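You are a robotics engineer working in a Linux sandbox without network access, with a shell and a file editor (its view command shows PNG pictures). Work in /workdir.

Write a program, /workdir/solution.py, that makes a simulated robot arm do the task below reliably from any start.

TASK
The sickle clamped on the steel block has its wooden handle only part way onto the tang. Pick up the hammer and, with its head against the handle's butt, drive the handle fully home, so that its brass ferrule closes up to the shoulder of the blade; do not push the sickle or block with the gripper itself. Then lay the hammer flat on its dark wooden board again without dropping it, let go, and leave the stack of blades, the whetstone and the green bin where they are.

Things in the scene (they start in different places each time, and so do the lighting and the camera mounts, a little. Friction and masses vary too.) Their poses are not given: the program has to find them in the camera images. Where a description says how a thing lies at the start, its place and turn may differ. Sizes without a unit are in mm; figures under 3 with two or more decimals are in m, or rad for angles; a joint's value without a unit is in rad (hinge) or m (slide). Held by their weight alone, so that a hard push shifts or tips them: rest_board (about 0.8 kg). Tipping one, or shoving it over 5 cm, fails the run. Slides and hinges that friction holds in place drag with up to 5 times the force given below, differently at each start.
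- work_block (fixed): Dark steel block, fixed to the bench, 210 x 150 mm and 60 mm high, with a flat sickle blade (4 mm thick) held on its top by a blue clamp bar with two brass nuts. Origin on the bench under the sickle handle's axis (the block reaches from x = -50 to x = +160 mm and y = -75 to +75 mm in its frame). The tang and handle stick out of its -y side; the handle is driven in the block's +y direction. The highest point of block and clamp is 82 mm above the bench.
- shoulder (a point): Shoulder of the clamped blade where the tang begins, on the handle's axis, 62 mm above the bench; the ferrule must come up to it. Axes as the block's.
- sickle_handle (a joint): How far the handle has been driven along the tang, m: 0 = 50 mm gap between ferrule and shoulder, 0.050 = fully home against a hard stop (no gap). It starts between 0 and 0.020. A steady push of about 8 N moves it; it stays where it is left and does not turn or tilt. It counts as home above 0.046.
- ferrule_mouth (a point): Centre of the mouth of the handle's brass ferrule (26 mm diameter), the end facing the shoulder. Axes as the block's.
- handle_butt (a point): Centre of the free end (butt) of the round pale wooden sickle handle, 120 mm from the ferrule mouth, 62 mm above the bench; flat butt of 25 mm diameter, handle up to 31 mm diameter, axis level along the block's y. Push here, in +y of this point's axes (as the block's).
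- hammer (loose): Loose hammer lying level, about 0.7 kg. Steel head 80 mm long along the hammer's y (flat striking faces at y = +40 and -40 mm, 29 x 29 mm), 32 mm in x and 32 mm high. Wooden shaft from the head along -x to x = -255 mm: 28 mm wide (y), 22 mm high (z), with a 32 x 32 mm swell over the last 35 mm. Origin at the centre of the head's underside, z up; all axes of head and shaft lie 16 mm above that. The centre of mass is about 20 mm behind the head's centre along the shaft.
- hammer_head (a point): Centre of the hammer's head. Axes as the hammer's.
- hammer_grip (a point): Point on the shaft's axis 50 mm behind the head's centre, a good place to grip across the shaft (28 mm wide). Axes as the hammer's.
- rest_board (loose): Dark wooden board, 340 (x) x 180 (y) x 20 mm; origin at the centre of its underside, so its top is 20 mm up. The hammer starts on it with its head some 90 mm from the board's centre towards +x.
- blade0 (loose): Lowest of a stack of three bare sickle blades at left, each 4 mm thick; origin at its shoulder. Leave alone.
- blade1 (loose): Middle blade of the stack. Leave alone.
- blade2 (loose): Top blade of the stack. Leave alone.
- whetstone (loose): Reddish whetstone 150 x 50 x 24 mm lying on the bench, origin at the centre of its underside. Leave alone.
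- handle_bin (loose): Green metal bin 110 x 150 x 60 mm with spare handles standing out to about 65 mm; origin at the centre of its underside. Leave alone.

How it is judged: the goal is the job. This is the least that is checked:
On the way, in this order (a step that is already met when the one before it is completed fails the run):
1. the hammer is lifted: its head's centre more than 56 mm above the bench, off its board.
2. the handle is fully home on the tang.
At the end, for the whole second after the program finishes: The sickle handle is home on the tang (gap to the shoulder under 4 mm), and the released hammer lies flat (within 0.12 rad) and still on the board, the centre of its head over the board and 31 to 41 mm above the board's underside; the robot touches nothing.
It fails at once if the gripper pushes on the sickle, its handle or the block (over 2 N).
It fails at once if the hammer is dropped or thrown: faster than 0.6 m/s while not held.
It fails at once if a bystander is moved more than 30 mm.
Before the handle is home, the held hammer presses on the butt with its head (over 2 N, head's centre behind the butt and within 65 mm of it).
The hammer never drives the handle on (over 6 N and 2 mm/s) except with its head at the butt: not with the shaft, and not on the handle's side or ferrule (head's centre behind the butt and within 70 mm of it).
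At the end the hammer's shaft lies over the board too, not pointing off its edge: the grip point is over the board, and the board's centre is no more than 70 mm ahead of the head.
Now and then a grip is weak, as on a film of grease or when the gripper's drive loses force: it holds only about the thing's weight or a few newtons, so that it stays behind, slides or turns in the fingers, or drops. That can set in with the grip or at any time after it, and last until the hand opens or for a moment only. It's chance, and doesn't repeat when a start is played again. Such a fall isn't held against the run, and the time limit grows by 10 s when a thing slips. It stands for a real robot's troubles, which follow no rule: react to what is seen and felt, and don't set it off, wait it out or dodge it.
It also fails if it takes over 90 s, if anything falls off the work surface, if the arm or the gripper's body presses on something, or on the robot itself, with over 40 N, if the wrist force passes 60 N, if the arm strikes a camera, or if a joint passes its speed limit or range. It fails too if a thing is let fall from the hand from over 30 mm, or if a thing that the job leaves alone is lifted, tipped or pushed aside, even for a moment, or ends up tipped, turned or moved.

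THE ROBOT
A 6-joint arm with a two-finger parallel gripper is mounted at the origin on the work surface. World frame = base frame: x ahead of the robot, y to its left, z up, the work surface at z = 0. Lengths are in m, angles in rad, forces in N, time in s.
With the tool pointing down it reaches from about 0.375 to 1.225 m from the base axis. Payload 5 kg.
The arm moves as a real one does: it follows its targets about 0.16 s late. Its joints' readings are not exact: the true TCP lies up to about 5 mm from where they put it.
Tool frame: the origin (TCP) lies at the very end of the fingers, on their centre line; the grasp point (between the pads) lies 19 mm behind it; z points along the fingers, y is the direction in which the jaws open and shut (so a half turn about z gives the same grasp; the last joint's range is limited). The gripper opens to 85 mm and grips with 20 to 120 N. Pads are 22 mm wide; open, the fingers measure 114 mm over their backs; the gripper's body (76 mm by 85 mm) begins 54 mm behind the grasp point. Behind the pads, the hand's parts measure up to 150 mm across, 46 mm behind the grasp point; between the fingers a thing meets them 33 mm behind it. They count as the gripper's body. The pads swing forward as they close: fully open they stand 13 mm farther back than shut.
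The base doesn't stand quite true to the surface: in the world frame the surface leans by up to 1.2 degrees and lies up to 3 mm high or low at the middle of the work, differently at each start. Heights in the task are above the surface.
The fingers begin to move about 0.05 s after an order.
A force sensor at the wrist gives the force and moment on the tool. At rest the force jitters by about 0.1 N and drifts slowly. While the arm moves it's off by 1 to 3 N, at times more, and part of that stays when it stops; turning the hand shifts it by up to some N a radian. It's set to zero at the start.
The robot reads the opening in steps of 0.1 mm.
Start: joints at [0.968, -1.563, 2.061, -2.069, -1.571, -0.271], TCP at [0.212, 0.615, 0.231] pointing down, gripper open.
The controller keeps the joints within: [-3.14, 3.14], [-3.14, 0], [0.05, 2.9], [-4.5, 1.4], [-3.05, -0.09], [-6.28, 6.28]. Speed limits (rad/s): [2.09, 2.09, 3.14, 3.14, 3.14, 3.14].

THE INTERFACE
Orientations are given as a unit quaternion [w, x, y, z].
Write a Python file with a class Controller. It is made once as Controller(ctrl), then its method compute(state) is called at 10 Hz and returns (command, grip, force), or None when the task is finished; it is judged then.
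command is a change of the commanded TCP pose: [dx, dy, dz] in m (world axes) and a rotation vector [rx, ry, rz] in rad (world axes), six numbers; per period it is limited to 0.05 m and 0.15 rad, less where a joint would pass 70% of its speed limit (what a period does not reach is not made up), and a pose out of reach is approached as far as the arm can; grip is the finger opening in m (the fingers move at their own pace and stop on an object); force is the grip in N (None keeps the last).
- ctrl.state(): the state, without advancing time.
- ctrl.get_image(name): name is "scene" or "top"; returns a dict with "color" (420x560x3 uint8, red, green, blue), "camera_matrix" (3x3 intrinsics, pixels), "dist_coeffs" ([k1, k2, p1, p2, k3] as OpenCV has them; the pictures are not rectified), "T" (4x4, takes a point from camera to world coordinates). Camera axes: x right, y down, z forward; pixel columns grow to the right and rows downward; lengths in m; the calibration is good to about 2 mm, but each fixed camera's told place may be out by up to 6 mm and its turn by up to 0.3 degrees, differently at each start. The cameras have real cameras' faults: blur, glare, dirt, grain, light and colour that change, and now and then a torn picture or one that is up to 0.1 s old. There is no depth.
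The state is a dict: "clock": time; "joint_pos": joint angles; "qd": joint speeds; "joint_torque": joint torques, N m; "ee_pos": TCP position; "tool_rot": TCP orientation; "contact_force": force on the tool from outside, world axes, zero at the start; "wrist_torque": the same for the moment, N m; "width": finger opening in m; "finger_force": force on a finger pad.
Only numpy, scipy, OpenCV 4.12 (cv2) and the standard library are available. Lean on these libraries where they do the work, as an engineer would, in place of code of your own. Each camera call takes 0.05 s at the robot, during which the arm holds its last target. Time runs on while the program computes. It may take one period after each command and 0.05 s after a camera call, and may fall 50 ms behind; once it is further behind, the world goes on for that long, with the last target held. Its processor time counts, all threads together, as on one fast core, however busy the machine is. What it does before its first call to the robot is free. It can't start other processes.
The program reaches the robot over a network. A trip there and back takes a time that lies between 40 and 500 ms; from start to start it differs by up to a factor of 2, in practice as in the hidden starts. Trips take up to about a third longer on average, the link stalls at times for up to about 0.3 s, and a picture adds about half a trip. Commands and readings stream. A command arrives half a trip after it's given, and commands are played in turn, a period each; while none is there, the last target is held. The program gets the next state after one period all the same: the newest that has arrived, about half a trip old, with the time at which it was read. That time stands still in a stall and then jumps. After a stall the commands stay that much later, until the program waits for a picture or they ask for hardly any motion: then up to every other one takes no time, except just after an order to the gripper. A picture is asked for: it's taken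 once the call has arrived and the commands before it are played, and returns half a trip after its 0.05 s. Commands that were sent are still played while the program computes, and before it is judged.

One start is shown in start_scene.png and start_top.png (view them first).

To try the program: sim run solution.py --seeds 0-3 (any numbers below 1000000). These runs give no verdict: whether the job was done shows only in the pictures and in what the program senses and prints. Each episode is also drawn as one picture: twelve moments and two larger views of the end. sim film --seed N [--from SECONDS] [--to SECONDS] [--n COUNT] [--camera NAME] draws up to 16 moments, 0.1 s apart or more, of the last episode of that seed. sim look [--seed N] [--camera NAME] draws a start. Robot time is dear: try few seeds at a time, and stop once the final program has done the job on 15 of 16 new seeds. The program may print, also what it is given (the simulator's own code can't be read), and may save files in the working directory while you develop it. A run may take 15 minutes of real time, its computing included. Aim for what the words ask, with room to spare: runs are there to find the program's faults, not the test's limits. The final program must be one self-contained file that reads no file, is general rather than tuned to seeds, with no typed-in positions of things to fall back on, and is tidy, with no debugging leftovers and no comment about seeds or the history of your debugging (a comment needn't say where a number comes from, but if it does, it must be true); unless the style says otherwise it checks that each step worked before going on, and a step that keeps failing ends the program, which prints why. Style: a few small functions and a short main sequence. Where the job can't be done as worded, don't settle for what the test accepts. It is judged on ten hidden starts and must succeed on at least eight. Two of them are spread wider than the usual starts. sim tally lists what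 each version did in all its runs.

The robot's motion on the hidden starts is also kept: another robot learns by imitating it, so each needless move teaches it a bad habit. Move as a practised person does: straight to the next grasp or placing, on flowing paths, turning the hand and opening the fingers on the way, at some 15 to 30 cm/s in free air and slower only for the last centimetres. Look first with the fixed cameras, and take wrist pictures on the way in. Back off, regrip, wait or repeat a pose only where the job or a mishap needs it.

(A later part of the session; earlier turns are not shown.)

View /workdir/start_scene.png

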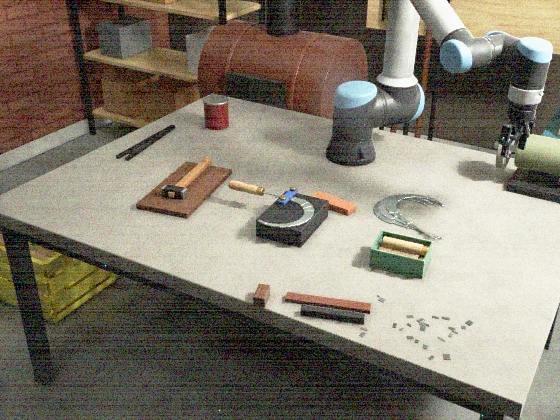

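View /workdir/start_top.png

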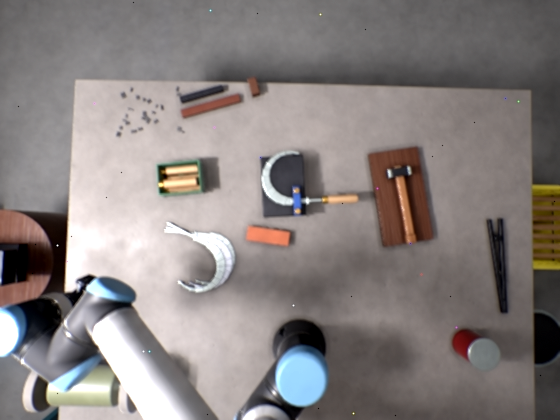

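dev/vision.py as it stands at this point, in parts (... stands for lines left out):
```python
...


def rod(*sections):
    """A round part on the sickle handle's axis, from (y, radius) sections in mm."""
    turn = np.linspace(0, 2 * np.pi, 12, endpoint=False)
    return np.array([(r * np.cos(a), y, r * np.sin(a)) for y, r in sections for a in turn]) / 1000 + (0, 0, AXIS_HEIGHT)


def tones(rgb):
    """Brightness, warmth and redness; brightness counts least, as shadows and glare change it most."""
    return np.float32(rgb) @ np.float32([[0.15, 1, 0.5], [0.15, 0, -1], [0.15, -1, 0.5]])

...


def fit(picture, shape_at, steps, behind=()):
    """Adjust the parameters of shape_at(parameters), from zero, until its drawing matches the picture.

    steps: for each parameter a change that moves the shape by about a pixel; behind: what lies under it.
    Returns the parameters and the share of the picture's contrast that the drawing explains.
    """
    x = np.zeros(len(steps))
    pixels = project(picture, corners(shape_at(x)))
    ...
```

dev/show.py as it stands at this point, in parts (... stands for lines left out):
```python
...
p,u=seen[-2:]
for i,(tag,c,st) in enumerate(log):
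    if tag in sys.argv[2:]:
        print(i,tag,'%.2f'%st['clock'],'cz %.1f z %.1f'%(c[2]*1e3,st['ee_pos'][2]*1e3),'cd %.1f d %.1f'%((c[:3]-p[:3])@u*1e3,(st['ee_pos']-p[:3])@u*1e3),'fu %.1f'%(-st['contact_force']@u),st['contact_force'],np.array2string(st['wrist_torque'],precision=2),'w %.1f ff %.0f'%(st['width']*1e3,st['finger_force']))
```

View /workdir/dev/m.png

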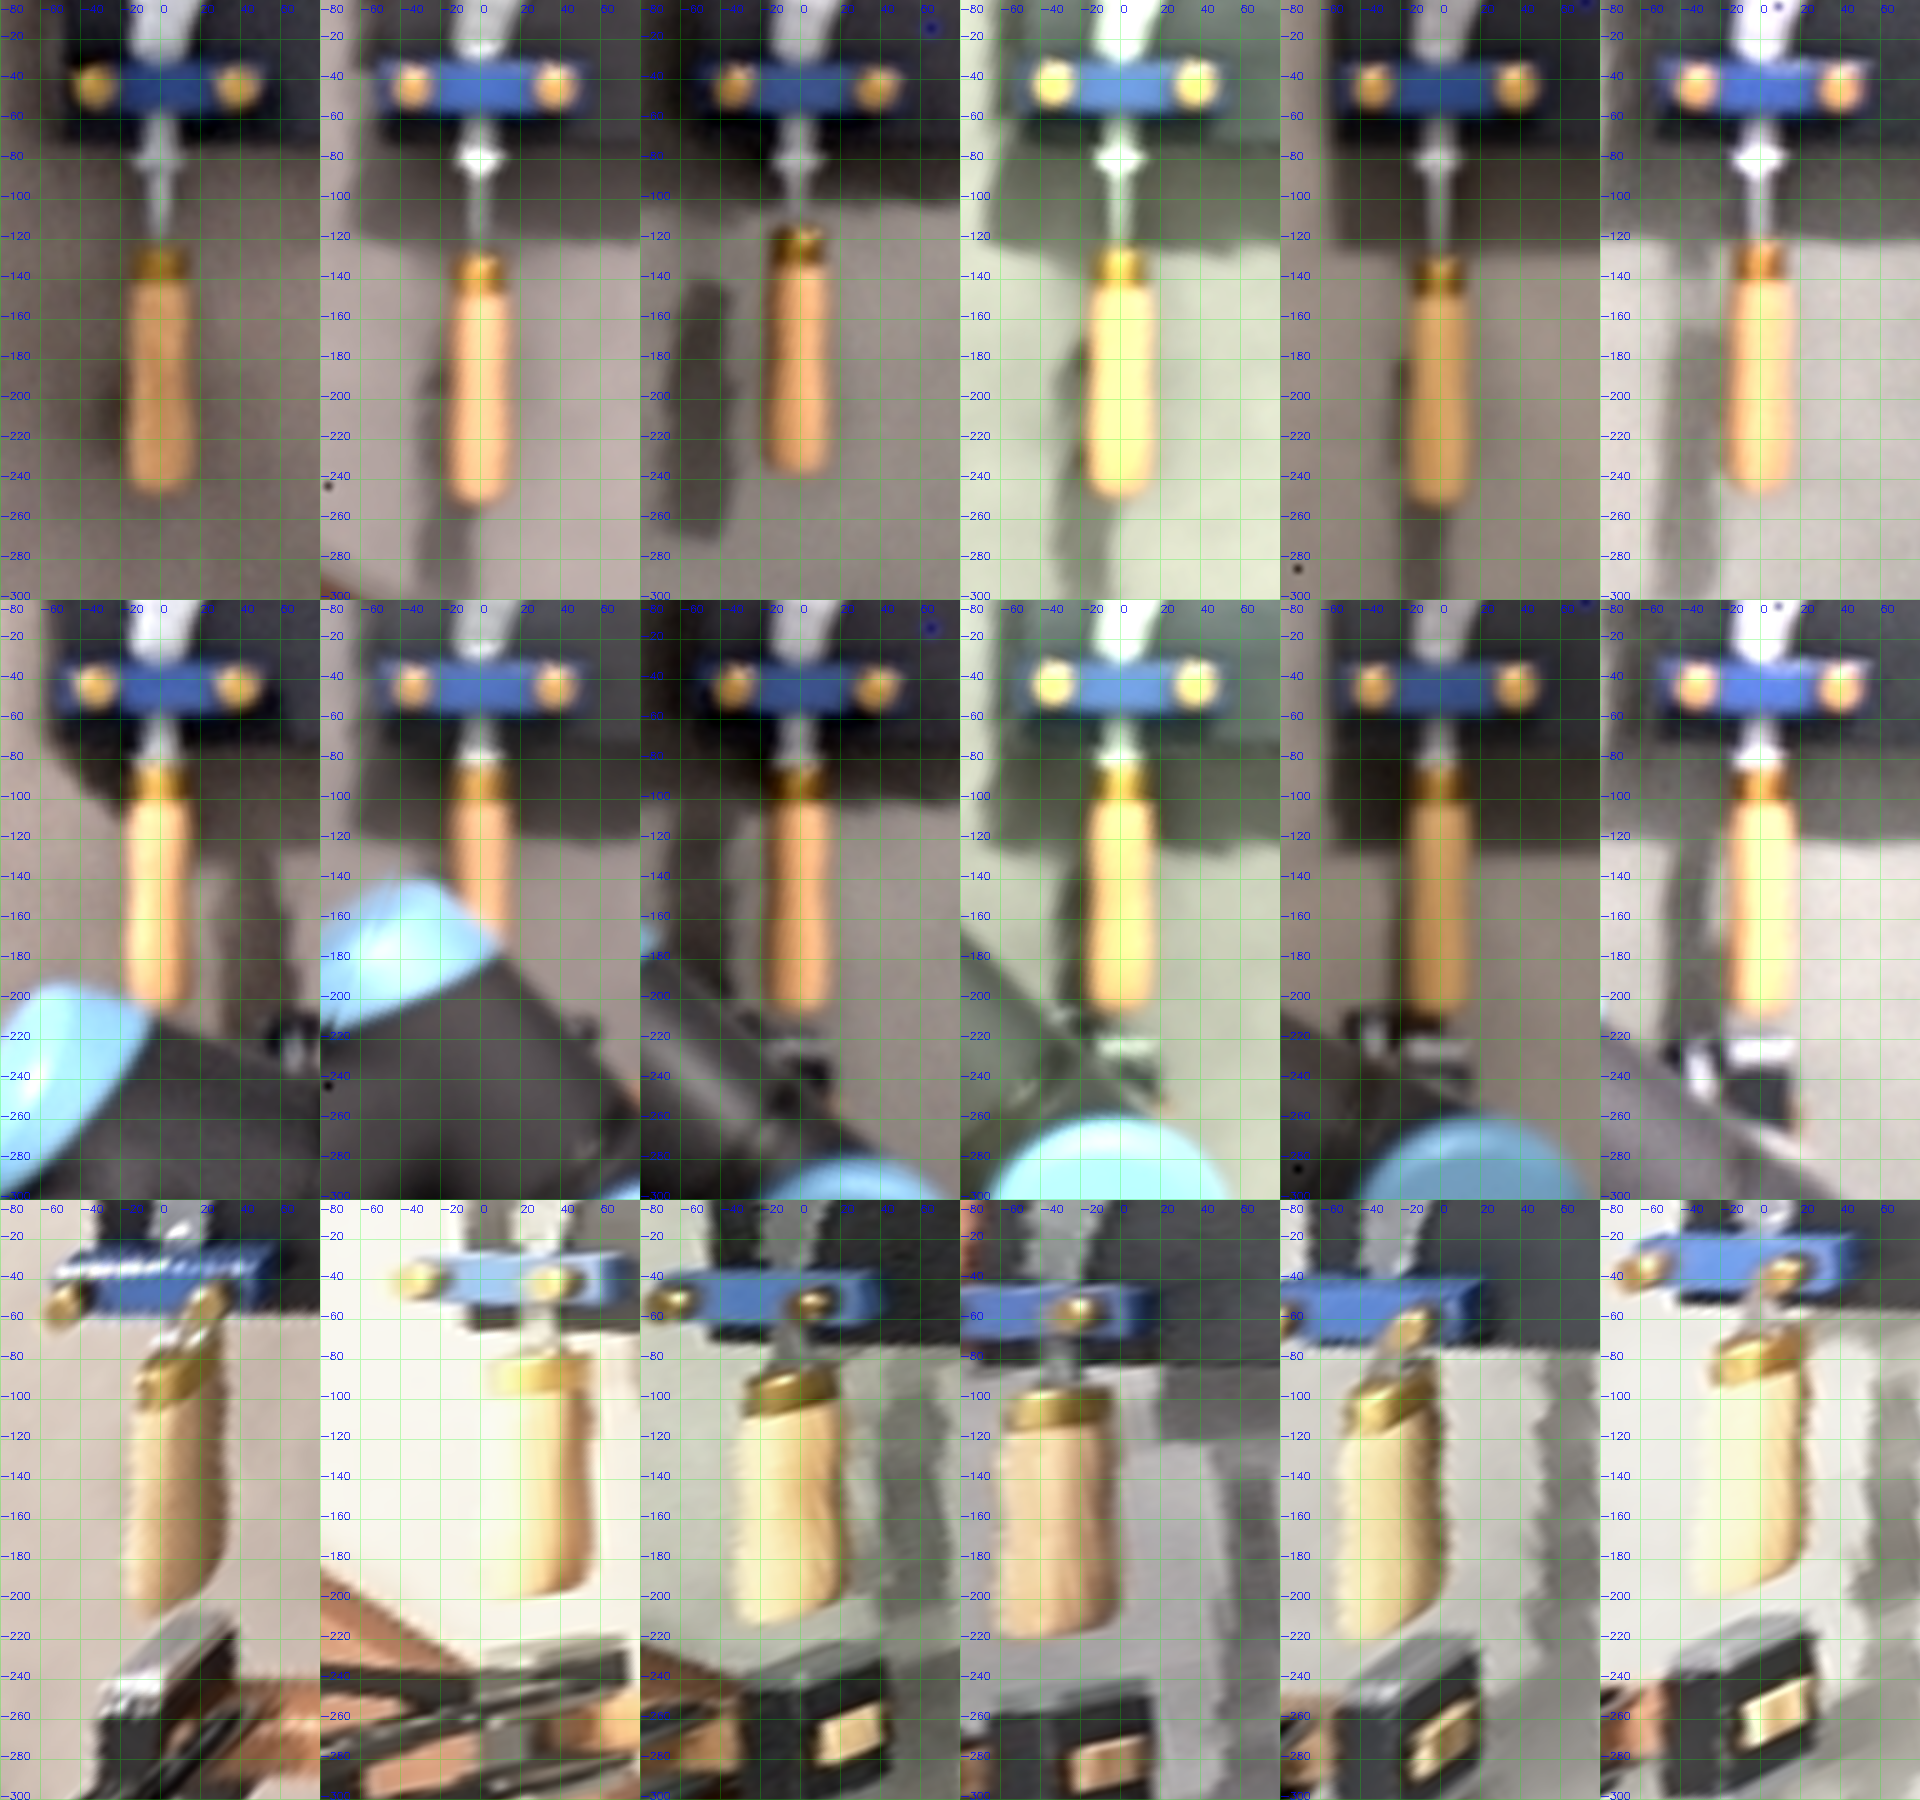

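```bash
cd /workdir; cat > solution.py <<'E'
"""Drive a sickle's handle home with a hammer, then lay the hammer back on its board.

Things are found by matching drawings of their known shapes to the camera pictures. A pose is
(x, y, z, yaw): the tool always points down, and its x axis lies along the hammer's shaft.
"""
from collections import deque

import cv2
import numpy as np
from scipy.interpolate import BSpline
from scipy.spatial.transform import Rotation

cv2.setNumThreads(1)

PERIOD = 0.1
ATTEMPTS = 4
UP = np.array([0, 0, 1.0, 0])
INNER_REACH = 0.375

AXIS_HEIGHT = 0.062      # of the sickle's handle above the bench
HANDLE_LENGTH = 0.120
SHOULDER_Y = -0.0837     # in the block's frame
BOARD_TOP = 0.020
BOARD_HALF = np.array([0.170, 0.090])
HEAD_HEIGHT = 0.016      # of the head's centre above the hammer's origin
HEAD_HALF = 0.040        # from the head's centre to a striking face
GRIP = np.array([-0.050, 0, 0.012])  # TCP in the hammer's frame; the fingertips stay clear of the board

OPENING = 0.072
GRIP_FORCE = 120
ARM_STIFFNESS = 15e3     # N per m that the measured TCP stays behind its target
PUSH_STIFFNESS = 8e3     # N per m of target travel against the hard stop, the grip's give included


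class Mishap(Exception):
    """A step did not work; it can be tried again."""


class GiveUp(Exception):
    """The job cannot go on."""


# ---------------------------------------------------------------- geometry

def rot_z(yaw):
    return Rotation.from_rotvec((0, 0, yaw)).as_matrix()


def wrap(angle, period=2 * np.pi):
    return (angle + period / 2) % period - period / 2


def offset(pose, local):
    """The pose moved by a vector given in its own frame."""
    return pose + np.r_[rot_z(pose[3]) @ local, 0]


def seen_from(pose, places):
    """The (x, y) of places in the pose's frame."""
    return (places[..., :2] - pose[:2]) @ rot_z(pose[3])[:2, :2]


def over_board(board, places, margin=0.0):
    return (np.abs(seen_from(board, places)) < BOARD_HALF + margin).all(axis=-1)


# ---------------------------------------------------------------- shapes
# A shape is a list of convex parts, each (material, corner points), in the order they are drawn.

def box(x, y, z):
    """A box from its ranges in mm."""
    return np.array([(a, b, c) for a in x for b in y for c in z]) / 1000


def rod(*sections):
    """A round part on the sickle handle's axis, from (y, radius) sections in mm."""
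    turn = np.linspace(0, 2 * np.pi, 12, endpoint=False)
    points = np.array([(r * np.cos(a), y, r * np.sin(a)) for y, r in sections for a in turn])
    return points / 1000 + (0, 0, AXIS_HEIGHT)


def blade():
    turn = np.radians(np.linspace(195, -22, 10))
    ray = np.c_[np.cos(turn), np.sin(turn), 0 * turn]
    outer, inner = (0.080, -0.020, 0.064) + 0.094 * ray, (0.088, -0.026, 0.064) + 0.073 * ray
    return [("blade", np.r_[outer[i:i + 2], inner[i:i + 2]]) for i in range(9)]


def placed(shape, pose):
    turn = rot_z(pose[3])
    return [(material, points @ turn.T + pose[:3]) for material, points in shape]


def corners(shape):
    return np.vstack([points for _, points in shape])


def sickle(gap):
    return BLOCK + placed(HANDLE, (0, SHOULDER_Y - gap, 0, 0))


COLOURS = dict(bench=(150, 148, 142), board=(85, 48, 36), shaft=(205, 130, 75), steel=(45, 47, 50),
               face=(140, 140, 145), blade=(190, 190, 195), clamp=(50, 80, 160), brass=(215, 155, 65),
               handle=(235, 185, 115))
BOARD = [("board", box((-170, 170), (-90, 90), (0, 20)))]
HAMMER = [("shaft", box((-220, -16), (-14, 14), (8, 24))), ("shaft", box((-255, -220), (-16, 16), (4, 28))),
          ("face", box((-14.5, 14.5), (-40, 40), (2, 30))), ("steel", box((-16, 16), (-31, 31), (0, 32)))]
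BLOCK = [("steel", box((-50, 160), (-75, 75), (0, 60))), *blade(), ("clamp", box((-48, 48), (-58, -33), (64, 74))),
         ("brass", box((-44, -28), (-53, -37), (74, 82))), ("brass", box((28, 44), (-53, -37), (74, 82)))]
HANDLE = [("brass", rod((0, 13), (-20, 13))), ("handle", rod((-20, 13), (-90, 15.5), (-114, 15), (-120, 12.5)))]


# ---------------------------------------------------------------- matching shapes to pictures

FINE = 3                 # drawings are made this much finer than the picture
POSE_STEPS = (0.003, 0.003, 0.02)
TURNS = np.radians(np.arange(0, 360, 10))


def project(picture, points):
    to_camera = np.linalg.inv(picture["T"])
    return cv2.projectPoints(points.reshape(-1, 1, 3), cv2.Rodrigues(to_camera[:3, :3])[0], to_camera[:3, 3],
                             picture["camera_matrix"], picture["dist_coeffs"])[0].reshape(-1, 2)


def tones(rgb):
    """Brightness, warmth and redness; brightness counts least, as shadows and glare change it most."""
    return cv2.transform(np.float32(rgb), np.float32([[0.15, 0.15, 0.15], [1, 0, -1], [0.5, -1, 0.5]]))


def draw(size, ground, shape, pixels, colours):
    """A fine drawing of a shape whose corners lie at the given pixels."""
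    canvas = cv2.merge([np.full(np.multiply(size, FINE), c, np.uint8) for c in colours[ground]])
    pixels = np.rint(((pixels + 0.5) * FINE - 0.5) * 16).astype(np.int32)
    ends = np.cumsum([len(points) for _, points in shape])
    for (material, _), part in zip(shape, np.split(pixels, ends[:-1])):
        cv2.fillConvexPoly(canvas, cv2.convexHull(part), colours[material], shift=4)
    return canvas


def soften(drawing):
    """A fine drawing's tones as a camera would show them."""
    small = cv2.resize(drawing, None, fx=1 / FINE, fy=1 / FINE, interpolation=cv2.INTER_AREA)
    return cv2.GaussianBlur(tones(small), (0, 0), 0.8)


def plan_view(picture, centre, reach, cell):
    """White-balanced tones of the square around centre, seen from straight above; and each cell's (x, y)."""
    places = np.dstack(np.mgrid[-reach:reach:cell, -reach:reach:cell]) + centre[:2]
    pixels = project(picture, np.dstack([places, np.full(places.shape[:2], 0.045)])).reshape(places.shape)
    smooth = cv2.GaussianBlur(picture["color"], (0, 0), 100 * cell)
    view = cv2.remap(smooth, np.float32(pixels), None, cv2.INTER_LINEAR, borderMode=cv2.BORDER_REPLICATE)
    return tones(view * (COLOURS["bench"] / np.median(smooth[::4, ::4], axis=(0, 1)))), places


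def search(view, places, shape, ground, yaws):
    """Rough pose of a shape lying on the given material, by template matching in a plan view."""
    cell = places[1, 0, 0] - places[0, 0, 0]
    matches = []
    for yaw in yaws:
        turned = placed(shape, (0, 0, 0, yaw))
        cells = corners(turned)[:, :2] / cell
        low = np.floor(cells.min(0)) - 2
        size = (cells.max(0) - low + 4).astype(int)
        template = soften(draw(size, ground, turned, (cells - low)[:, ::-1], COLOURS))
        _, score, _, (j, i) = cv2.minMaxLoc(cv2.matchTemplate(view, template, cv2.TM_CCOEFF_NORMED))
        matches.append((score, *(places[i, j] - low * cell), 0, yaw))
    return np.array(max(matches)[1:])


def fit(picture, shape_at, steps, behind=()):
    """Adjust the parameters of shape_at(parameters), from zero, until its drawing matches the picture.

    steps: for each parameter a change that moves the shape by about a pixel; behind: what lies under it.
    Returns the parameters and the quality: the share of the picture's contrast that the drawing explains.
    """
    x = np.zeros(len(steps))
    pixels = project(picture, corners(shape_at(x)))
    low, high = np.maximum(pixels.min(0).astype(int) - 12, 0), pixels.max(0).astype(int) + 13
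    rgb = picture["color"][low[1]:high[1], low[0]:high[0]]
    seen = tones(rgb)
    labels = {material: (i, i, i) for i, material in enumerate(COLOURS)}

    def drawing(shape, colours):
        return draw(rgb.shape[:2], "bench", shape, project(picture, corners(shape)) - low, colours)

    def misfit(x):
        difference = soften(drawing([*behind, *shape_at(x)], colours)) - seen
        return cv2.GaussianBlur(difference, (0, 0), blur)[area].ravel()

    for blur in (3, 2, 1, 0.5):
        own, label = (drawing([*under, *shape_at(x)], labels)[1::FINE, 1::FINE, 0] for under in ((), behind))
        area = cv2.dilate(own, np.ones((9 + 2 * int(blur),) * 2)) > 0
        if not area.any():
            return x, 0.0
        colours = COLOURS | {material: np.median(rgb[area & (label == i)], axis=0).tolist()
                             for i, material in enumerate(COLOURS) if (area & (label == i)).any()}
        slope = np.column_stack([(misfit(x + d) - misfit(x - d)) / 2 for d in np.diag(steps)])
        for _ in range(3):
            error = misfit(x)
            weight = (1 + (error / 15) ** 2) ** -0.25
            x = x - steps * np.linalg.lstsq(slope * weight[:, None], error * weight)[0]
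    return x, 1 - np.mean(misfit(x) ** 2) / seen[area].var(0).mean()


def nudged(pose, change):
    return pose + (change[0], change[1], 0, change[2])


def refine(picture, shape, pose, behind=()):
    change, quality = fit(picture, lambda c: placed(shape, nudged(pose, c)), POSE_STEPS, behind)
    return nudged(pose, change), quality


# ---------------------------------------------------------------- finding the things
# Each function takes a picture and returns what it found and the quality of the match.

def find_things(top):
    """The poses of board, hammer and block, and the gap between ferrule and shoulder."""
    view, places = plan_view(top, (0.55, -0.1), 0.65, 0.015)
    board = search(view, places, BOARD, "bench", TURNS[:18])
    view[over_board(board, places, 0.02)] = np.median(view, axis=(0, 1))
    block = search(view, places, sickle(0.04), "bench", TURNS)
    view, places = plan_view(top, board, 0.25, 0.009)
    inside = over_board(board, places, -0.01)
    view[~inside] = np.median(view[inside], axis=0)
    hammer = search(view, places, HAMMER, "board", TURNS) + BOARD_TOP * UP

    board = nudged(board, fit(top, lambda c: placed(BOARD, nudged(board, c)) + placed(HAMMER, hammer), POSE_STEPS)[0])
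    hammer, hammer_quality = refine(top, HAMMER, hammer, placed(BOARD, board))
    change, quality = fit(top, lambda c: placed(sickle(0.04 + c[3]), nudged(block, c)), (*POSE_STEPS, 0.003))
    return (board, hammer, nudged(block, change), 0.04 + change[3]), min(quality, hammer_quality)


def find_bench_height(scene, work):
    """The bench's height as a polynomial in y, from how high the side view puts the board and the block."""
    right = scene["T"][:2, 0]
    shapes = placed(BOARD, work.board) + placed(HAMMER, work.hammer), placed(sickle(work.gap), work.block)
    shifts, qualities = zip(*(fit(scene, lambda c: placed(shape, (*(c[0] * right), c[1], 0)), (0.003, 0.003))
                              for shape in shapes))
    lean, level = np.polyfit((work.board[1], work.block[1]), np.array(shifts)[:, 1], 1)
    # The cameras' mounting errors mostly cancel in the lean but swamp the level, so it is trusted far less.
    return np.poly1d((np.clip(0.85 * lean, -0.021, 0.021), np.clip(0.12 * level, -0.003, 0.003))), min(qualities)


def find_gap(top, work, guesses):
    matches = []
    for guess in guesses:
        change, quality = fit(top, lambda c: placed(sickle(guess + c[0]), work.block), (0.003,))
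        matches.append((quality, guess + change[0]))
    return max(matches)[::-1]


def find_hammer(top, work, near):
    """The hammer's pose after a mishap, on the board or off it, turned not too far from the pose near."""
    view, places = plan_view(top, offset(near, (-0.12, 0, 0)), 0.26, 0.009)
    matches = []
    for ground in ("bench", "board"):
        pose = search(view, places, HAMMER, ground, near[3] + np.radians(np.arange(-60, 61, 10)))
        pose[2] = BOARD_TOP * over_board(work.board, offset(pose, (-0.02, 0, 0)))
        matches.append(refine(top, HAMMER, pose, placed(BOARD, work.board) + placed(sickle(work.gap), work.block)))
    return max(matches, key=lambda match: match[1])


class Work:
    """What is known of the job. The heights in its poses count from the bench."""

    def __init__(self, robot):
        self.board, self.hammer, self.block, self.gap = robot.look("top", "the hammer and the sickle", find_things)
        self.bench_height = robot.look("scene", "the bench's height", find_bench_height, self, least=0.3)
        ends = offset(self.board, (0.105, 0, BOARD_TOP)), offset(self.board + (0, 0, 0, np.pi), (0.105, 0, BOARD_TOP))
        self.rest = min(ends, key=lambda pose: abs(wrap(pose[3] - self.hammer[3])))
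        self.drag = None     # force with which the handle slides
        self.home = False

    def hand_pose(self, hammer, near_yaw, period=2 * np.pi):
        """The TCP's pose when it holds the hammer at the given pose."""
        pose = offset(hammer, GRIP)
        return np.r_[pose[:2], pose[2] + self.bench_height(pose[1]), near_yaw + wrap(pose[3] - near_yaw, period)]

    def striking_pose(self):
        """The hammer's pose with a face on the butt, turned as little as the arm's reach allows."""
        pose = offset(self.block, (0, SHOULDER_Y - self.gap - HANDLE_LENGTH - HEAD_HALF, AXIS_HEIGHT - HEAD_HEIGHT))
        pose[3] = self.hammer[3] + wrap(pose[3] - self.hammer[3], np.pi)
        if np.hypot(*offset(pose, GRIP)[:2]) < INNER_REACH:
            pose[3] -= np.copysign(np.pi, pose[3] - self.hammer[3])
        return pose


# ---------------------------------------------------------------- the robot

class Robot:
    """The arm's target, its readings and its basic moves. A move yields one target pose per period."""

    def __init__(self, ctrl, state):
        self.ctrl = ctrl
        self.readings = deque([state], maxlen=8)
        x_axis = Rotation.from_quat(state["tool_rot"], scalar_first=True).apply((1, 0, 0))
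        self.target = np.r_[state["ee_pos"], np.arctan2(x_axis[1], x_axis[0])]
        self.opening = OPENING
        self.speed = 0.0
        self.held_width = None

    position = property(lambda self: self.readings[-1]["ee_pos"])
    force = property(lambda self: self.readings[-1]["contact_force"])
    width = property(lambda self: self.readings[-1]["width"])

    def steady_force(self):
        return np.median([state["contact_force"] for state in self.readings], axis=0)

    def look(self, camera, what, find, *args, least=0.5):
        for _ in range(ATTEMPTS):
            found, quality = find(self.ctrl.get_image(camera), *args)
            if quality > least:
                return found
        raise GiveUp(f"the {camera} camera cannot make out {what}")

    def move(self, *waypoints, speed=0.27, end_speed=0.01):
        """Follow a smooth path that rounds off the waypoints and ends at the last one."""
        points, degree = np.array([self.target, *waypoints]), min(2, len(waypoints))
        knots = np.pad(np.linspace(0, 1, len(points) - degree + 1), degree, "edge")
        path = BSpline(knots, points, degree)(np.linspace(0, 1, 200))
        along = np.r_[0, np.cumsum(np.linalg.norm(np.diff(path, axis=0) * (1, 1, 1, 0.25), axis=1))]
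        done = 0.0
        while done < along[-1]:
            self.speed = min(speed, self.speed + 0.05, np.sqrt(end_speed ** 2 + 0.5 * (along[-1] - done)))
            done += self.speed * PERIOD
            yield np.array([np.interp(done, along, column) for column in path.T])
        self.speed = 0.0

    def wait(self, until, seconds):
        for _ in range(round(seconds / PERIOD)):
            if until():
                return
            yield self.target

    def holding(self, move):
        """Make the move, but break it off if the hammer shifts in the fingers."""
        for target in move:
            if abs(self.width - self.held_width) > 0.0006:
                raise Mishap("the hammer slipped in the fingers")
            yield target


# ---------------------------------------------------------------- the steps

def pick_up(robot, work):
    grasp = work.hand_pose(work.hammer, robot.target[3], np.pi)
    route = [grasp + 0.11 * UP, grasp + 0.03 * UP, grasp]
    middle = (robot.target + route[0]) / 2
    if np.linalg.norm(middle[:2] - grasp[:2]) > 0.25:
        middle[:2] *= max(1, (INNER_REACH + 0.09) / np.hypot(*middle[:2]))
        route.insert(0, middle)
    robot.opening = OPENING
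    yield from robot.move(*route)
    robot.opening = 0.0
    yield from robot.wait(lambda: robot.width < 0.03 and abs(robot.width - robot.readings[-2]["width"]) < 0.0003, 2.5)
    if not 0.018 < robot.width < 0.033:
        raise Mishap("the fingers did not close on the shaft")
    robot.held_width = robot.width
    work.hand_turn = robot.target[3] - work.hammer[3]


def drive_home(robot, work):
    ahead = np.r_[rot_z(work.block[3])[:, 1], 0]
    strike = work.striking_pose()
    touch = work.hand_pose(strike, strike[3] + work.hand_turn, np.pi)
    back = max(0, (work.hammer - strike) @ ahead + 0.03)
    lifted = robot.target - back * ahead
    lifted[2] = touch[2] + 0.025
    yield from robot.holding(robot.move(lifted, touch - 0.05 * ahead + 0.005 * UP, touch - 0.02 * ahead, end_speed=0.03))
    yield from robot.holding(push(robot, work, touch, ahead))
    work.home = True


def push(robot, work, touch, ahead):
    """Push briskly over the gap, then feel for the hard stop. Depths count from the pose touch."""
    idle = robot.steady_force()
    contact, drags = -0.03, []
    while True:
        depth, target = (robot.position - touch[:3]) @ ahead[:3], (robot.target - touch) @ ahead
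        force = (idle - robot.force) @ ahead[:3]
        if force < 5 and not drags:
            contact = depth
        elif depth < contact + work.gap - 0.004:
            drags.append(force)
            work.drag = np.median(drags)
        elif force > min((work.drag or 40) + 6, 45):
            return
        if contact > 0.025 or depth > contact + work.gap + 0.01:
            raise Mishap("the hammer felt no butt or no hard stop")
        # Readings come late, so the target never leads by more than the hard stop could turn into a safe force.
        safe = min((work.drag or 0) + 22, 50)
        limit = max(contact + work.gap - 0.003, depth + force / ARM_STIFFNESS + (safe - force) / PUSH_STIFFNESS)
        yield robot.target + ahead * np.clip(limit - target, 0, 0.003)


def lay_down(robot, work):
    rest = work.hand_pose(work.rest, work.rest[3] + work.hand_turn, np.pi)
    rest[3] = robot.target[3] + wrap(rest[3] - robot.target[3])
    back = -0.05 * np.r_[rot_z(work.block[3])[:, 1], 0]
    lifted = robot.target + back
    lifted[2] = rest[2] + 0.045
    yield from robot.holding(robot.move(lifted, rest + 0.04 * UP, rest + 0.0015 * UP))
    work.gap = robot.look("top", "the sickle's handle", find_gap, work, (0.002,))
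    print("gap", work.gap)
    yield robot.target
    carried = robot.force[2]
    while robot.force[2] < carried + 2.5 and robot.target[2] > rest[2] - 0.004:
        yield robot.target - 0.00025 * UP
    robot.opening = OPENING
    yield from robot.wait(lambda: robot.width > 0.04, 2)
    yield from robot.move(robot.target + 0.07 * UP)


def recover(robot, work):
    for _ in range(15):
        yield robot.target
    raise GiveUp("todo")


def job(robot):
    work = Work(robot)
    for _ in range(ATTEMPTS):
        try:
            yield from pick_up(robot, work)
            if not work.home:
                yield from drive_home(robot, work)
            yield from lay_down(robot, work)
            return
        except Mishap as mishap:
            print(f"Mishap: {mishap}.")
            yield from recover(robot, work)


class Controller:
    def __init__(self, ctrl):
        self.ctrl = ctrl
        self.robot = self.job = None

    def compute(self, state):
        if self.robot is None:
            self.robot = Robot(self.ctrl, state)
            self.job = job(self.robot)
        elif state["clock"] > self.robot.readings[-1]["clock"]:
            self.robot.readings.append(state)
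        try:
            target = next(self.job)
        except StopIteration:
            return None
        except GiveUp as reason:
            print(f"Stopped: {reason}.")
            return None
        step, self.robot.target = target - self.robot.target, target
        return np.r_[step[:3], 0, 0, step[3]], self.robot.opening, GRIP_FORCE
E
cat > dev/tail.py <<'E'


# ---- development wrapper
import pickle, os
_Base = Controller
class Controller(_Base):
    def __init__(s, c):
        s.log=[];s.pics=[]
        class W:
            def get_image(_, n):
                p=c.get_image(n);s.pics.append((len(s.log),n,p));return p
            def state(_): return c.state()
        super().__init__(W())
        s.work=None
    def compute(s, st):
        r=super().compute(st)
        g=s.job;names=[]
        if g.gi_frame and s.work is None: s.work=g.gi_frame.f_locals.get('work')
        while g is not None:
            names.append(g.gi_code.co_name);g=g.gi_yieldfrom
        s.log.append(('/'.join(names[1:]),s.robot.target.copy(),st,s.robot.opening))
        if r is not None: r=inject(s,r)
        if r is None or len(s.log)%100==0:
            k='%05d'%(s.pics[0][2]['T'][0,3]*1e7%1e5)
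            pickle.dump((s.log,s.pics,{a:b for a,b in vars(s.work).items()} if s.work else None),open(f'/workdir/logs/{k}.pkl','wb'))
            if r is None: print('KEY',k)
        return r
def inject(s,r): return r
E
cat > dev/run.sh <<'E'
#!/bin/bash
cd /workdir; mkdir -p logs; cat solution.py dev/tail.py $2 > dev/logged.py
sim run dev/logged.py --seeds $1 > dev/last.log
python3 - <<'P'
import re,os
t=open('dev/last.log').read()
for blk in re.split(r'(?=^seed \d+:)',t,flags=re.M):
    m=re.search(r'KEY (\d+)',blk)
    if m: os.rename(f'logs/{m[1]}.pkl','logs/s%s.pkl'%re.match(r'seed (\d+)',blk)[1])
print(re.sub(r' *(KEY.*|printed:)\n|\(forces smoothed.*?\)','',t))
P
E
chmod +x dev/run.sh
cat > dev/show.py <<'E'
import pickle,sys,numpy as np
np.set_printoptions(precision=1,suppress=True,linewidth=200,floatmode='fixed')
log,pics,w=pickle.load(open('logs/s%s.pkl'%sys.argv[1],'rb'))
k=w['block'];u=np.array([-np.sin(k[3]),np.cos(k[3]),0]);t0,t1=map(float,sys.argv[2:4]);n=int(sys.argv[4]) if len(sys.argv)>4 else 1
for i,(tag,c,st,op) in enumerate(log):
    if t0<=st['clock']<=t1 and i%n==0:
        ax=np.array([-np.sin(c[3]),np.cos(c[3]),0])
        print(i,tag,'%.2f'%st['clock'],'cz %.1f z %.1f'%(c[2]*1e3,st['ee_pos'][2]*1e3),'cd %.1f d %.1f'%((c[:3]-k[:3])@u*1e3,(st['ee_pos']-k[:3])@u*1e3),'fu %.1f fz %.1f'%(-st['contact_force']@u,st['contact_force'][2]),'pitch %.2f tz %.2f'%(st['wrist_torque']@ax,st['wrist_torque'][2]),'w %.1f ff %.0f'%(st['width']*1e3,st['finger_force']))
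E
dev/run.sh 0-3; python3 dev/show.py 0 5 30
```

```text
seed 0: ran (17.36 s, 0.38 s of it while the program computed)
  peaks : {'wrist_N': 40.31, 'joint_speed': 0.29}
    gap -0.0025399831058457506
seed 1: ran (18.43 s, 0.4 s of it while the program computed)
  peaks : {'wrist_N': 34.83, 'joint_speed': 0.29}
    gap 0.0006060652160085739
seed 2: ran (17.52 s, 0.39 s of it while the program computed)
  peaks : {'wrist_N': 31.77, 'joint_speed': 0.3}
    gap -8.101793853165871e-05
seed 3: ran (18.42 s, 0.4 s of it while the program computed)
  peaks : {'wrist_N': 31.31, 'joint_speed': 0.28}
    gap -0.0026317412201606197
seed 0 drawn, picture: /workdir/pics/film_37_0.png
seed 1 drawn, picture: /workdir/pics/film_37_1.png
seed 2 drawn, picture: /workdir/pics/film_37_2.png
seed 3 drawn, picture: /workdir/pics/film_37_3.png
4 run

41 pick_up/move 5.08 cz 102.2 z 143.8 cd -426.5 d -355.3 fu 0.0 fz -1.1 pitch -0.02 tz 0.00 w 72.1 ff 0
42 pick_up/move 5.18 cz 83.1 z 138.6 cd -426.7 d -372.9 fu 1.6 fz -0.6 pitch -0.00 tz 0.02 w 72.1 ff 0
43 pick_up/move 5.28 cz 66.8 z 132.0 cd -426.7 d -390.2 fu 0.4 fz -0.3 pitch -0.00 tz -0.01 w 72.1 ff 0
44 pick_up/move 5.38 cz 53.1 z 123.4 cd -426.7 d -406.0 fu 0.2 fz 0.6 pitch -0.01 tz -0.00 w 72.1 ff 0
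45 pick_up/move 5.48 cz 42.3 z 110.8 cd -426.7 d -418.0 fu 1.9 fz 0.7 pitch 0.01 tz 0.01 w 72.1 ff 0
46 pick_up/move 5.58 cz 34.3 z 94.6 cd -426.7 d -423.8 fu 0.9 fz 0.5 pitch 0.00 tz -0.01 w 72.1 ff 0
47 pick_up/move 5.68 cz 29.7 z 77.9 cd -426.7 d -425.8 fu -0.3 fz 0.5 pitch -0.01 tz 0.01 w 72.1 ff 0
48 pick_up/wait 5.78 cz 29.7 z 62.9 cd -426.7 d -426.4 fu 0.8 fz 0.1 pitch -0.01 tz -0.02 w 72.1 ff 0
49 pick_up/wait 5.88 cz 29.7 z 50.4 cd -426.7 d -426.6 fu 0.7 fz 0.4 pitch -0.02 tz 0.00 w 72.1 ff 0
50 pick_up/wait 5.98 cz 29.7 z 40.7 cd -426.7 d -426.7 fu -0.4 fz 0.0 pitch -0.02 tz 0.00 w 72.1 ff 0
51 pick_up/wait 6.08 cz 29.7 z 34.1 cd -426.7 d -426.7 fu -0.5 fz -1.2 pitch -0.02 tz -0.02 w 67.3 ff 0
52 pick_up/wait 6.18 cz 29.7 z 31.2 cd -426.7 d -426.7 fu 0.0 fz -0.1 pitch -0.02 tz -0.03 w 52.9 ff 0
53 pick_up/wait 6.28 cz 29.7 z 30.2 cd -426.7 d -426.7 fu 8.2 fz 9.2 pitch 0.25 tz 0.01 w 37.6 ff 6
54 pick_up/wait 6.38 cz 29.7 z 30.7 cd -426.7 d -426.9 fu -0.1 fz 12.7 pitch 0.26 tz -0.00 w 25.0 ff 118
55 drive_home/holding 6.48 cz 34.7 z 30.8 cd -426.6 d -427.0 fu 0.1 fz 17.9 pitch 0.79 tz -0.02 w 25.0 ff 117
56 drive_home/holding 6.58 cz 43.9 z 30.7 cd -425.7 d -427.0 fu 0.0 fz 18.3 pitch 0.83 tz -0.01 w 25.0 ff 117
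57 drive_home/holding 6.68 cz 54.3 z 30.7 cd -423.1 d -427.0 fu 0.1 fz 18.2 pitch 0.88 tz 0.00 w 25.0 ff 117
58 drive_home/holding 6.78 cz 62.9 z 30.9 cd -418.8 d -426.9 fu 0.8 fz -0.9 pitch -0.27 tz 0.00 w 24.8 ff 118
59 drive_home/holding 6.88 cz 69.1 z 32.6 cd -412.9 d -426.4 fu -0.3 fz -8.2 pitch 0.10 tz -0.02 w 24.8 ff 118
60 drive_home/holding 6.98 cz 72.8 z 38.9 cd -406.5 d -425.8 fu 0.2 fz -7.9 pitch 0.02 tz -0.01 w 24.8 ff 118
61 drive_home/holding 7.08 cz 74.8 z 47.7 cd -400.0 d -424.1 fu 0.2 fz -7.3 pitch -0.04 tz 0.00 w 24.8 ff 118
62 drive_home/holding 7.18 cz 75.5 z 56.6 cd -393.5 d -420.8 fu 0.1 fz -6.5 pitch -0.07 tz -0.01 w 24.8 ff 118
63 drive_home/holding 7.28 cz 75.4 z 64.1 cd -387.0 d -416.1 fu 0.4 fz -7.3 pitch 0.00 tz 0.00 w 24.8 ff 118
64 drive_home/holding 7.38 cz 74.6 z 69.4 cd -380.5 d -410.3 fu 0.0 fz -6.7 pitch 0.03 tz -0.01 w 24.8 ff 118
65 drive_home/holding 7.48 cz 73.3 z 72.6 cd -374.0 d -404.0 fu -0.4 fz -7.2 pitch 0.07 tz -0.01 w 24.8 ff 118
66 drive_home/holding 7.58 cz 72.0 z 74.4 cd -367.2 d -397.6 fu -0.4 fz -7.9 pitch 0.09 tz -0.02 w 24.8 ff 118
67 drive_home/holding 7.68 cz 70.6 z 75.0 cd -360.1 d -391.1 fu 0.9 fz -7.0 pitch 0.09 tz 0.01 w 24.8 ff 118
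68 drive_home/holding 7.78 cz 69.1 z 74.7 cd -352.6 d -384.6 fu -0.7 fz -7.7 pitch 0.08 tz -0.00 w 24.8 ff 118
69 drive_home/holding 7.88 cz 67.6 z 73.9 cd -345.0 d -378.0 fu -0.3 fz -6.4 pitch 0.10 tz -0.00 w 24.8 ff 118
70 drive_home/holding 7.98 cz 66.2 z 72.7 cd -337.7 d -371.3 fu 1.3 fz -7.4 pitch 0.08 tz -0.01 w 24.8 ff 118
71 drive_home/holding 8.08 cz 64.8 z 71.4 cd -330.5 d -364.4 fu -0.2 fz -7.1 pitch 0.10 tz -0.01 w 24.8 ff 118
72 drive_home/holding 8.18 cz 63.5 z 70.0 cd -323.4 d -357.1 fu -0.0 fz -7.3 pitch 0.11 tz -0.01 w 24.8 ff 118
73 drive_home/holding 8.28 cz 62.2 z 68.5 cd -316.4 d -349.6 fu -0.0 fz -7.9 pitch 0.17 tz 0.00 w 24.8 ff 118
74 drive_home/holding 8.38 cz 61.0 z 67.1 cd -309.5 d -342.2 fu 1.0 fz -6.6 pitch 0.18 tz -0.02 w 24.8 ff 118
75 drive_home/holding 8.48 cz 59.8 z 65.6 cd -302.7 d -334.9 fu 1.0 fz -6.6 pitch 0.17 tz -0.01 w 24.8 ff 118
76 drive_home/holding 8.58 cz 59.0 z 64.2 cd -297.8 d -327.8 fu 0.4 fz -8.3 pitch 0.17 tz -0.01 w 24.8 ff 118
77 drive_home/holding 8.68 cz 59.0 z 62.8 cd -294.8 d -320.7 fu 1.0 fz -8.2 pitch 0.19 tz -0.01 w 24.8 ff 118
78 drive_home/holding 8.78 cz 59.0 z 61.4 cd -291.8 d -313.8 fu -0.1 fz -7.4 pitch 0.22 tz -0.02 w 24.8 ff 118
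79 drive_home/holding 8.88 cz 59.0 z 60.2 cd -288.8 d -307.1 fu 0.4 fz -8.0 pitch 0.25 tz -0.01 w 24.8 ff 118
80 drive_home/holding 8.98 cz 59.0 z 59.2 cd -285.8 d -301.5 fu 0.8 fz -6.9 pitch 0.18 tz -0.00 w 24.8 ff 118
81 drive_home/holding 9.08 cz 59.0 z 58.7 cd -282.8 d -297.3 fu 1.3 fz -7.2 pitch 0.12 tz 0.00 w 24.8 ff 118
82 drive_home/holding 9.18 cz 59.0 z 58.6 cd -279.8 d -293.9 fu 0.8 fz -7.2 pitch 0.09 tz -0.02 w 24.8 ff 118
83 drive_home/holding 9.28 cz 59.0 z 58.6 cd -276.8 d -290.8 fu 0.7 fz -7.2 pitch 0.08 tz -0.02 w 24.8 ff 118
84 drive_home/holding 9.38 cz 59.0 z 58.6 cd -273.8 d -287.7 fu 0.5 fz -7.5 pitch 0.08 tz -0.02 w 24.8 ff 118
85 drive_home/holding 9.48 cz 59.0 z 58.6 cd -270.8 d -284.7 fu 0.8 fz -7.4 pitch 0.06 tz -0.02 w 24.8 ff 118
86 drive_home/holding 9.58 cz 59.0 z 58.5 cd -267.8 d -282.1 fu 13.9 fz -6.5 pitch 0.66 tz -0.48 w 24.8 ff 119
87 drive_home/holding 9.68 cz 59.0 z 58.5 cd -264.8 d -279.2 fu 13.8 fz -6.1 pitch 0.80 tz -0.48 w 24.8 ff 119
88 drive_home/holding 9.78 cz 59.0 z 58.5 cd -261.8 d -276.3 fu 13.8 fz -6.3 pitch 0.81 tz -0.46 w 24.8 ff 119
89 drive_home/holding 9.88 cz 59.0 z 58.5 cd -258.8 d -273.3 fu 13.9 fz -6.1 pitch 0.86 tz -0.46 w 24.8 ff 119
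90 drive_home/holding 9.98 cz 59.0 z 58.5 cd -255.8 d -270.3 fu 13.7 fz -6.5 pitch 0.83 tz -0.46 w 24.8 ff 119
91 drive_home/holding 10.08 cz 59.0 z 58.4 cd -253.6 d -267.3 fu 13.0 fz -6.2 pitch 0.90 tz -0.45 w 24.8 ff 119
92 drive_home/holding 10.18 cz 59.0 z 58.4 cd -253.6 d -264.3 fu 13.2 fz -6.4 pitch 0.87 tz -0.47 w 24.8 ff 119
93 drive_home/holding 10.28 cz 59.0 z 58.4 cd -253.6 d -261.3 fu 13.7 fz -6.5 pitch 0.76 tz -0.47 w 24.8 ff 119
94 drive_home/holding 10.38 cz 59.0 z 58.4 cd -253.6 d -258.4 fu 13.5 fz -6.5 pitch 0.79 tz -0.46 w 24.8 ff 119
95 drive_home/holding 10.48 cz 59.0 z 58.4 cd -252.3 d -256.0 fu 12.5 fz -6.4 pitch 0.78 tz -0.44 w 24.8 ff 119
96 drive_home/holding 10.58 cz 59.0 z 58.4 cd -251.1 d -254.8 fu 12.8 fz -6.1 pitch 0.73 tz -0.45 w 24.8 ff 119
97 drive_home/holding 10.68 cz 59.0 z 58.4 cd -250.7 d -254.4 fu 12.6 fz -5.9 pitch 0.72 tz -0.43 w 24.8 ff 119
98 drive_home/holding 10.78 cz 59.0 z 58.4 cd -250.5 d -254.1 fu 13.0 fz -5.9 pitch 0.76 tz -0.44 w 24.8 ff 119
99 drive_home/holding 10.88 cz 59.0 z 58.4 cd -249.7 d -253.4 fu 13.0 fz -5.4 pitch 0.83 tz -0.43 w 24.8 ff 119
100 drive_home/holding 10.98 cz 59.0 z 58.4 cd -248.7 d -252.4 fu 12.8 fz -6.2 pitch 0.78 tz -0.45 w 24.8 ff 119
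101 drive_home/holding 11.08 cz 59.0 z 58.4 cd -248.0 d -251.7 fu 13.0 fz -6.6 pitch 0.76 tz -0.44 w 24.8 ff 119
102 drive_home/holding 11.18 cz 59.0 z 58.4 cd -247.5 d -251.2 fu 13.0 fz -6.5 pitch 0.77 tz -0.43 w 24.8 ff 119
103 drive_home/holding 11.28 cz 59.0 z 58.4 cd -247.0 d -250.6 fu 13.5 fz -6.6 pitch 0.69 tz -0.45 w 24.8 ff 119
104 drive_home/holding 11.38 cz 59.0 z 58.4 cd -246.2 d -249.8 fu 13.3 fz -6.3 pitch 0.80 tz -0.45 w 24.8 ff 119
105 drive_home/holding 11.48 cz 59.0 z 58.4 cd -245.4 d -249.1 fu 12.9 fz -6.7 pitch 0.77 tz -0.45 w 24.8 ff 119
106 drive_home/holding 11.58 cz 59.0 z 58.4 cd -245.3 d -248.6 fu 18.5 fz -5.7 pitch 1.11 tz -0.64 w 24.8 ff 119
107 lay_down/holding 11.68 cz 60.4 z 58.3 cd -250.0 d -248.3 fu 25.0 fz -4.3 pitch 1.48 tz -0.86 w 24.8 ff 119
108 lay_down/holding 11.78 cz 62.9 z 58.2 cd -259.3 d -247.9 fu 32.1 fz -4.1 pitch 1.73 tz -1.17 w 24.8 ff 120
109 lay_down/holding 11.88 cz 65.7 z 58.1 cd -272.0 d -247.5 fu 39.5 fz -3.3 pitch 2.35 tz -1.43 w 24.8 ff 120
110 lay_down/holding 11.98 cz 68.2 z 58.2 cd -286.8 d -247.6 fu 35.8 fz -4.4 pitch 2.20 tz -1.36 w 24.8 ff 120
111 lay_down/holding 12.08 cz 70.2 z 59.2 cd -303.0 d -249.3 fu 1.1 fz -8.4 pitch 0.30 tz -0.06 w 24.8 ff 119
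112 lay_down/holding 12.18 cz 71.4 z 61.2 cd -318.4 d -255.1 fu -0.5 fz -7.5 pitch 0.20 tz 0.00 w 24.8 ff 120
113 lay_down/holding 12.28 cz 72.1 z 63.5 cd -332.6 d -265.2 fu -0.4 fz -7.8 pitch 0.26 tz -0.00 w 24.8 ff 120
114 lay_down/holding 12.38 cz 72.5 z 65.9 cd -345.7 d -277.9 fu -0.1 fz -7.9 pitch 0.30 tz -0.01 w 24.8 ff 120
115 lay_down/holding 12.48 cz 72.5 z 68.3 cd -358.2 d -292.5 fu -0.3 fz -6.9 pitch 0.24 tz -0.00 w 24.8 ff 120
116 lay_down/holding 12.58 cz 72.3 z 70.1 cd -370.0 d -307.6 fu 0.0 fz -7.7 pitch 0.17 tz -0.02 w 24.8 ff 120
117 lay_down/holding 12.68 cz 71.8 z 71.3 cd -381.5 d -322.2 fu 1.5 fz -7.5 pitch 0.14 tz -0.02 w 24.8 ff 120
118 lay_down/holding 12.78 cz 70.9 z 72.0 cd -392.9 d -336.0 fu 1.0 fz -7.0 pitch 0.12 tz -0.02 w 24.8 ff 120
119 lay_down/holding 12.88 cz 69.3 z 72.3 cd -404.4 d -349.0 fu 0.5 fz -7.1 pitch 0.13 tz -0.00 w 24.8 ff 120
120 lay_down/holding 12.98 cz 67.0 z 72.3 cd -415.0 d -361.4 fu 1.1 fz -6.9 pitch 0.11 tz 0.00 w 24.8 ff 120
121 lay_down/holding 13.08 cz 64.1 z 72.0 cd -424.4 d -373.3 fu -0.4 fz -6.9 pitch 0.12 tz -0.01 w 24.8 ff 120
122 lay_down/holding 13.18 cz 60.5 z 71.3 cd -432.6 d -384.9 fu -0.0 fz -6.9 pitch 0.09 tz -0.01 w 24.8 ff 120
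123 lay_down/holding 13.28 cz 56.0 z 70.1 cd -439.6 d -396.4 fu 0.5 fz -8.2 pitch 0.07 tz 0.00 w 24.8 ff 120
124 lay_down/holding 13.38 cz 50.6 z 68.2 cd -445.2 d -407.4 fu 0.3 fz -7.8 pitch 0.04 tz -0.00 w 24.8 ff 120
125 lay_down/holding 13.48 cz 44.2 z 65.7 cd -449.2 d -417.4 fu 0.4 fz -7.2 pitch 0.06 tz -0.01 w 24.8 ff 120
126 lay_down/holding 13.58 cz 37.2 z 62.4 cd -451.4 d -426.4 fu 0.5 fz -7.3 pitch 0.03 tz 0.00 w 24.8 ff 120
127 lay_down/holding 13.68 cz 31.7 z 58.4 cd -451.9 d -434.2 fu -0.0 fz -7.1 pitch 0.03 tz -0.00 w 24.8 ff 120
128 lay_down/holding 13.78 cz 31.1 z 53.5 cd -451.9 d -440.7 fu 0.7 fz -6.5 pitch 0.02 tz -0.01 w 24.8 ff 120
129 lay_down 13.88 cz 31.1 z 48.2 cd -451.9 d -445.4 fu 0.5 fz -7.3 pitch -0.00 tz -0.02 w 24.8 ff 120
130 lay_down 14.35 cz 30.9 z 31.0 cd -451.9 d -451.7 fu 0.0 fz -2.6 pitch 0.22 tz -0.00 w 24.8 ff 120
131 lay_down 14.45 cz 30.6 z 31.0 cd -451.9 d -451.8 fu 0.1 fz -1.3 pitch 0.28 tz -0.03 w 24.8 ff 120
132 lay_down 14.55 cz 30.4 z 31.0 cd -451.9 d -451.8 fu 0.0 fz -1.0 pitch 0.31 tz -0.00 w 24.8 ff 120
133 lay_down/wait 14.65 cz 30.4 z 31.0 cd -451.9 d -451.8 fu 0.1 fz -0.0 pitch 0.36 tz -0.00 w 24.8 ff 120
134 lay_down/wait 14.75 cz 30.4 z 30.9 cd -451.9 d -451.9 fu 0.1 fz 3.1 pitch 0.55 tz -0.00 w 24.8 ff 121
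135 lay_down/wait 14.85 cz 30.4 z 30.9 cd -451.9 d -451.9 fu -0.1 fz 6.8 pitch 0.74 tz 0.00 w 24.8 ff 121
136 lay_down/wait 14.95 cz 30.4 z 30.5 cd -451.9 d -451.9 fu 0.0 fz -1.0 pitch 0.05 tz 0.00 w 29.6 ff 0
137 lay_down/move 15.05 cz 35.4 z 30.5 cd -451.9 d -451.9 fu 0.3 fz 0.2 pitch -0.01 tz 0.00 w 44.3 ff 0
138 lay_down/move 15.15 cz 45.4 z 30.4 cd -451.9 d -451.9 fu 0.4 fz -0.1 pitch 0.00 tz -0.02 w 59.1 ff 0
139 lay_down/move 15.25 cz 60.4 z 30.4 cd -451.9 d -451.9 fu 0.2 fz 0.3 pitch -0.03 tz 0.01 w 71.7 ff 0
140 lay_down/move 15.35 cz 74.6 z 30.7 cd -451.9 d -451.9 fu 0.5 fz -0.6 pitch -0.00 tz -0.01 w 71.9 ff 0
141 lay_down/move 15.45 cz 86.0 z 33.7 cd -451.9 d -451.9 fu -0.3 fz -0.6 pitch -0.03 tz -0.01 w 71.9 ff 0
142 lay_down/move 15.55 cz 94.5 z 40.7 cd -451.9 d -451.9 fu 1.0 fz -1.4 pitch -0.01 tz -0.01 w 71.9 ff 0
143 lay_down/move 15.65 cz 100.0 z 52.2 cd -451.9 d -451.9 fu 0.7 fz -0.9 pitch -0.04 tz 0.00 w 71.9 ff 0
144 lay_down/move 15.75 cz 100.4 z 65.4 cd -451.9 d -451.9 fu 0.1 fz -0.2 pitch -0.02 tz -0.01 w 71.9 ff 0
145  15.85 cz 100.4 z 77.7 cd -451.9 d -452.0 fu 0.0 fz 0.1 pitch -0.02 tz 0.00 w 71.9 ff 0
```

View /workdir/pics/film_37_2.png

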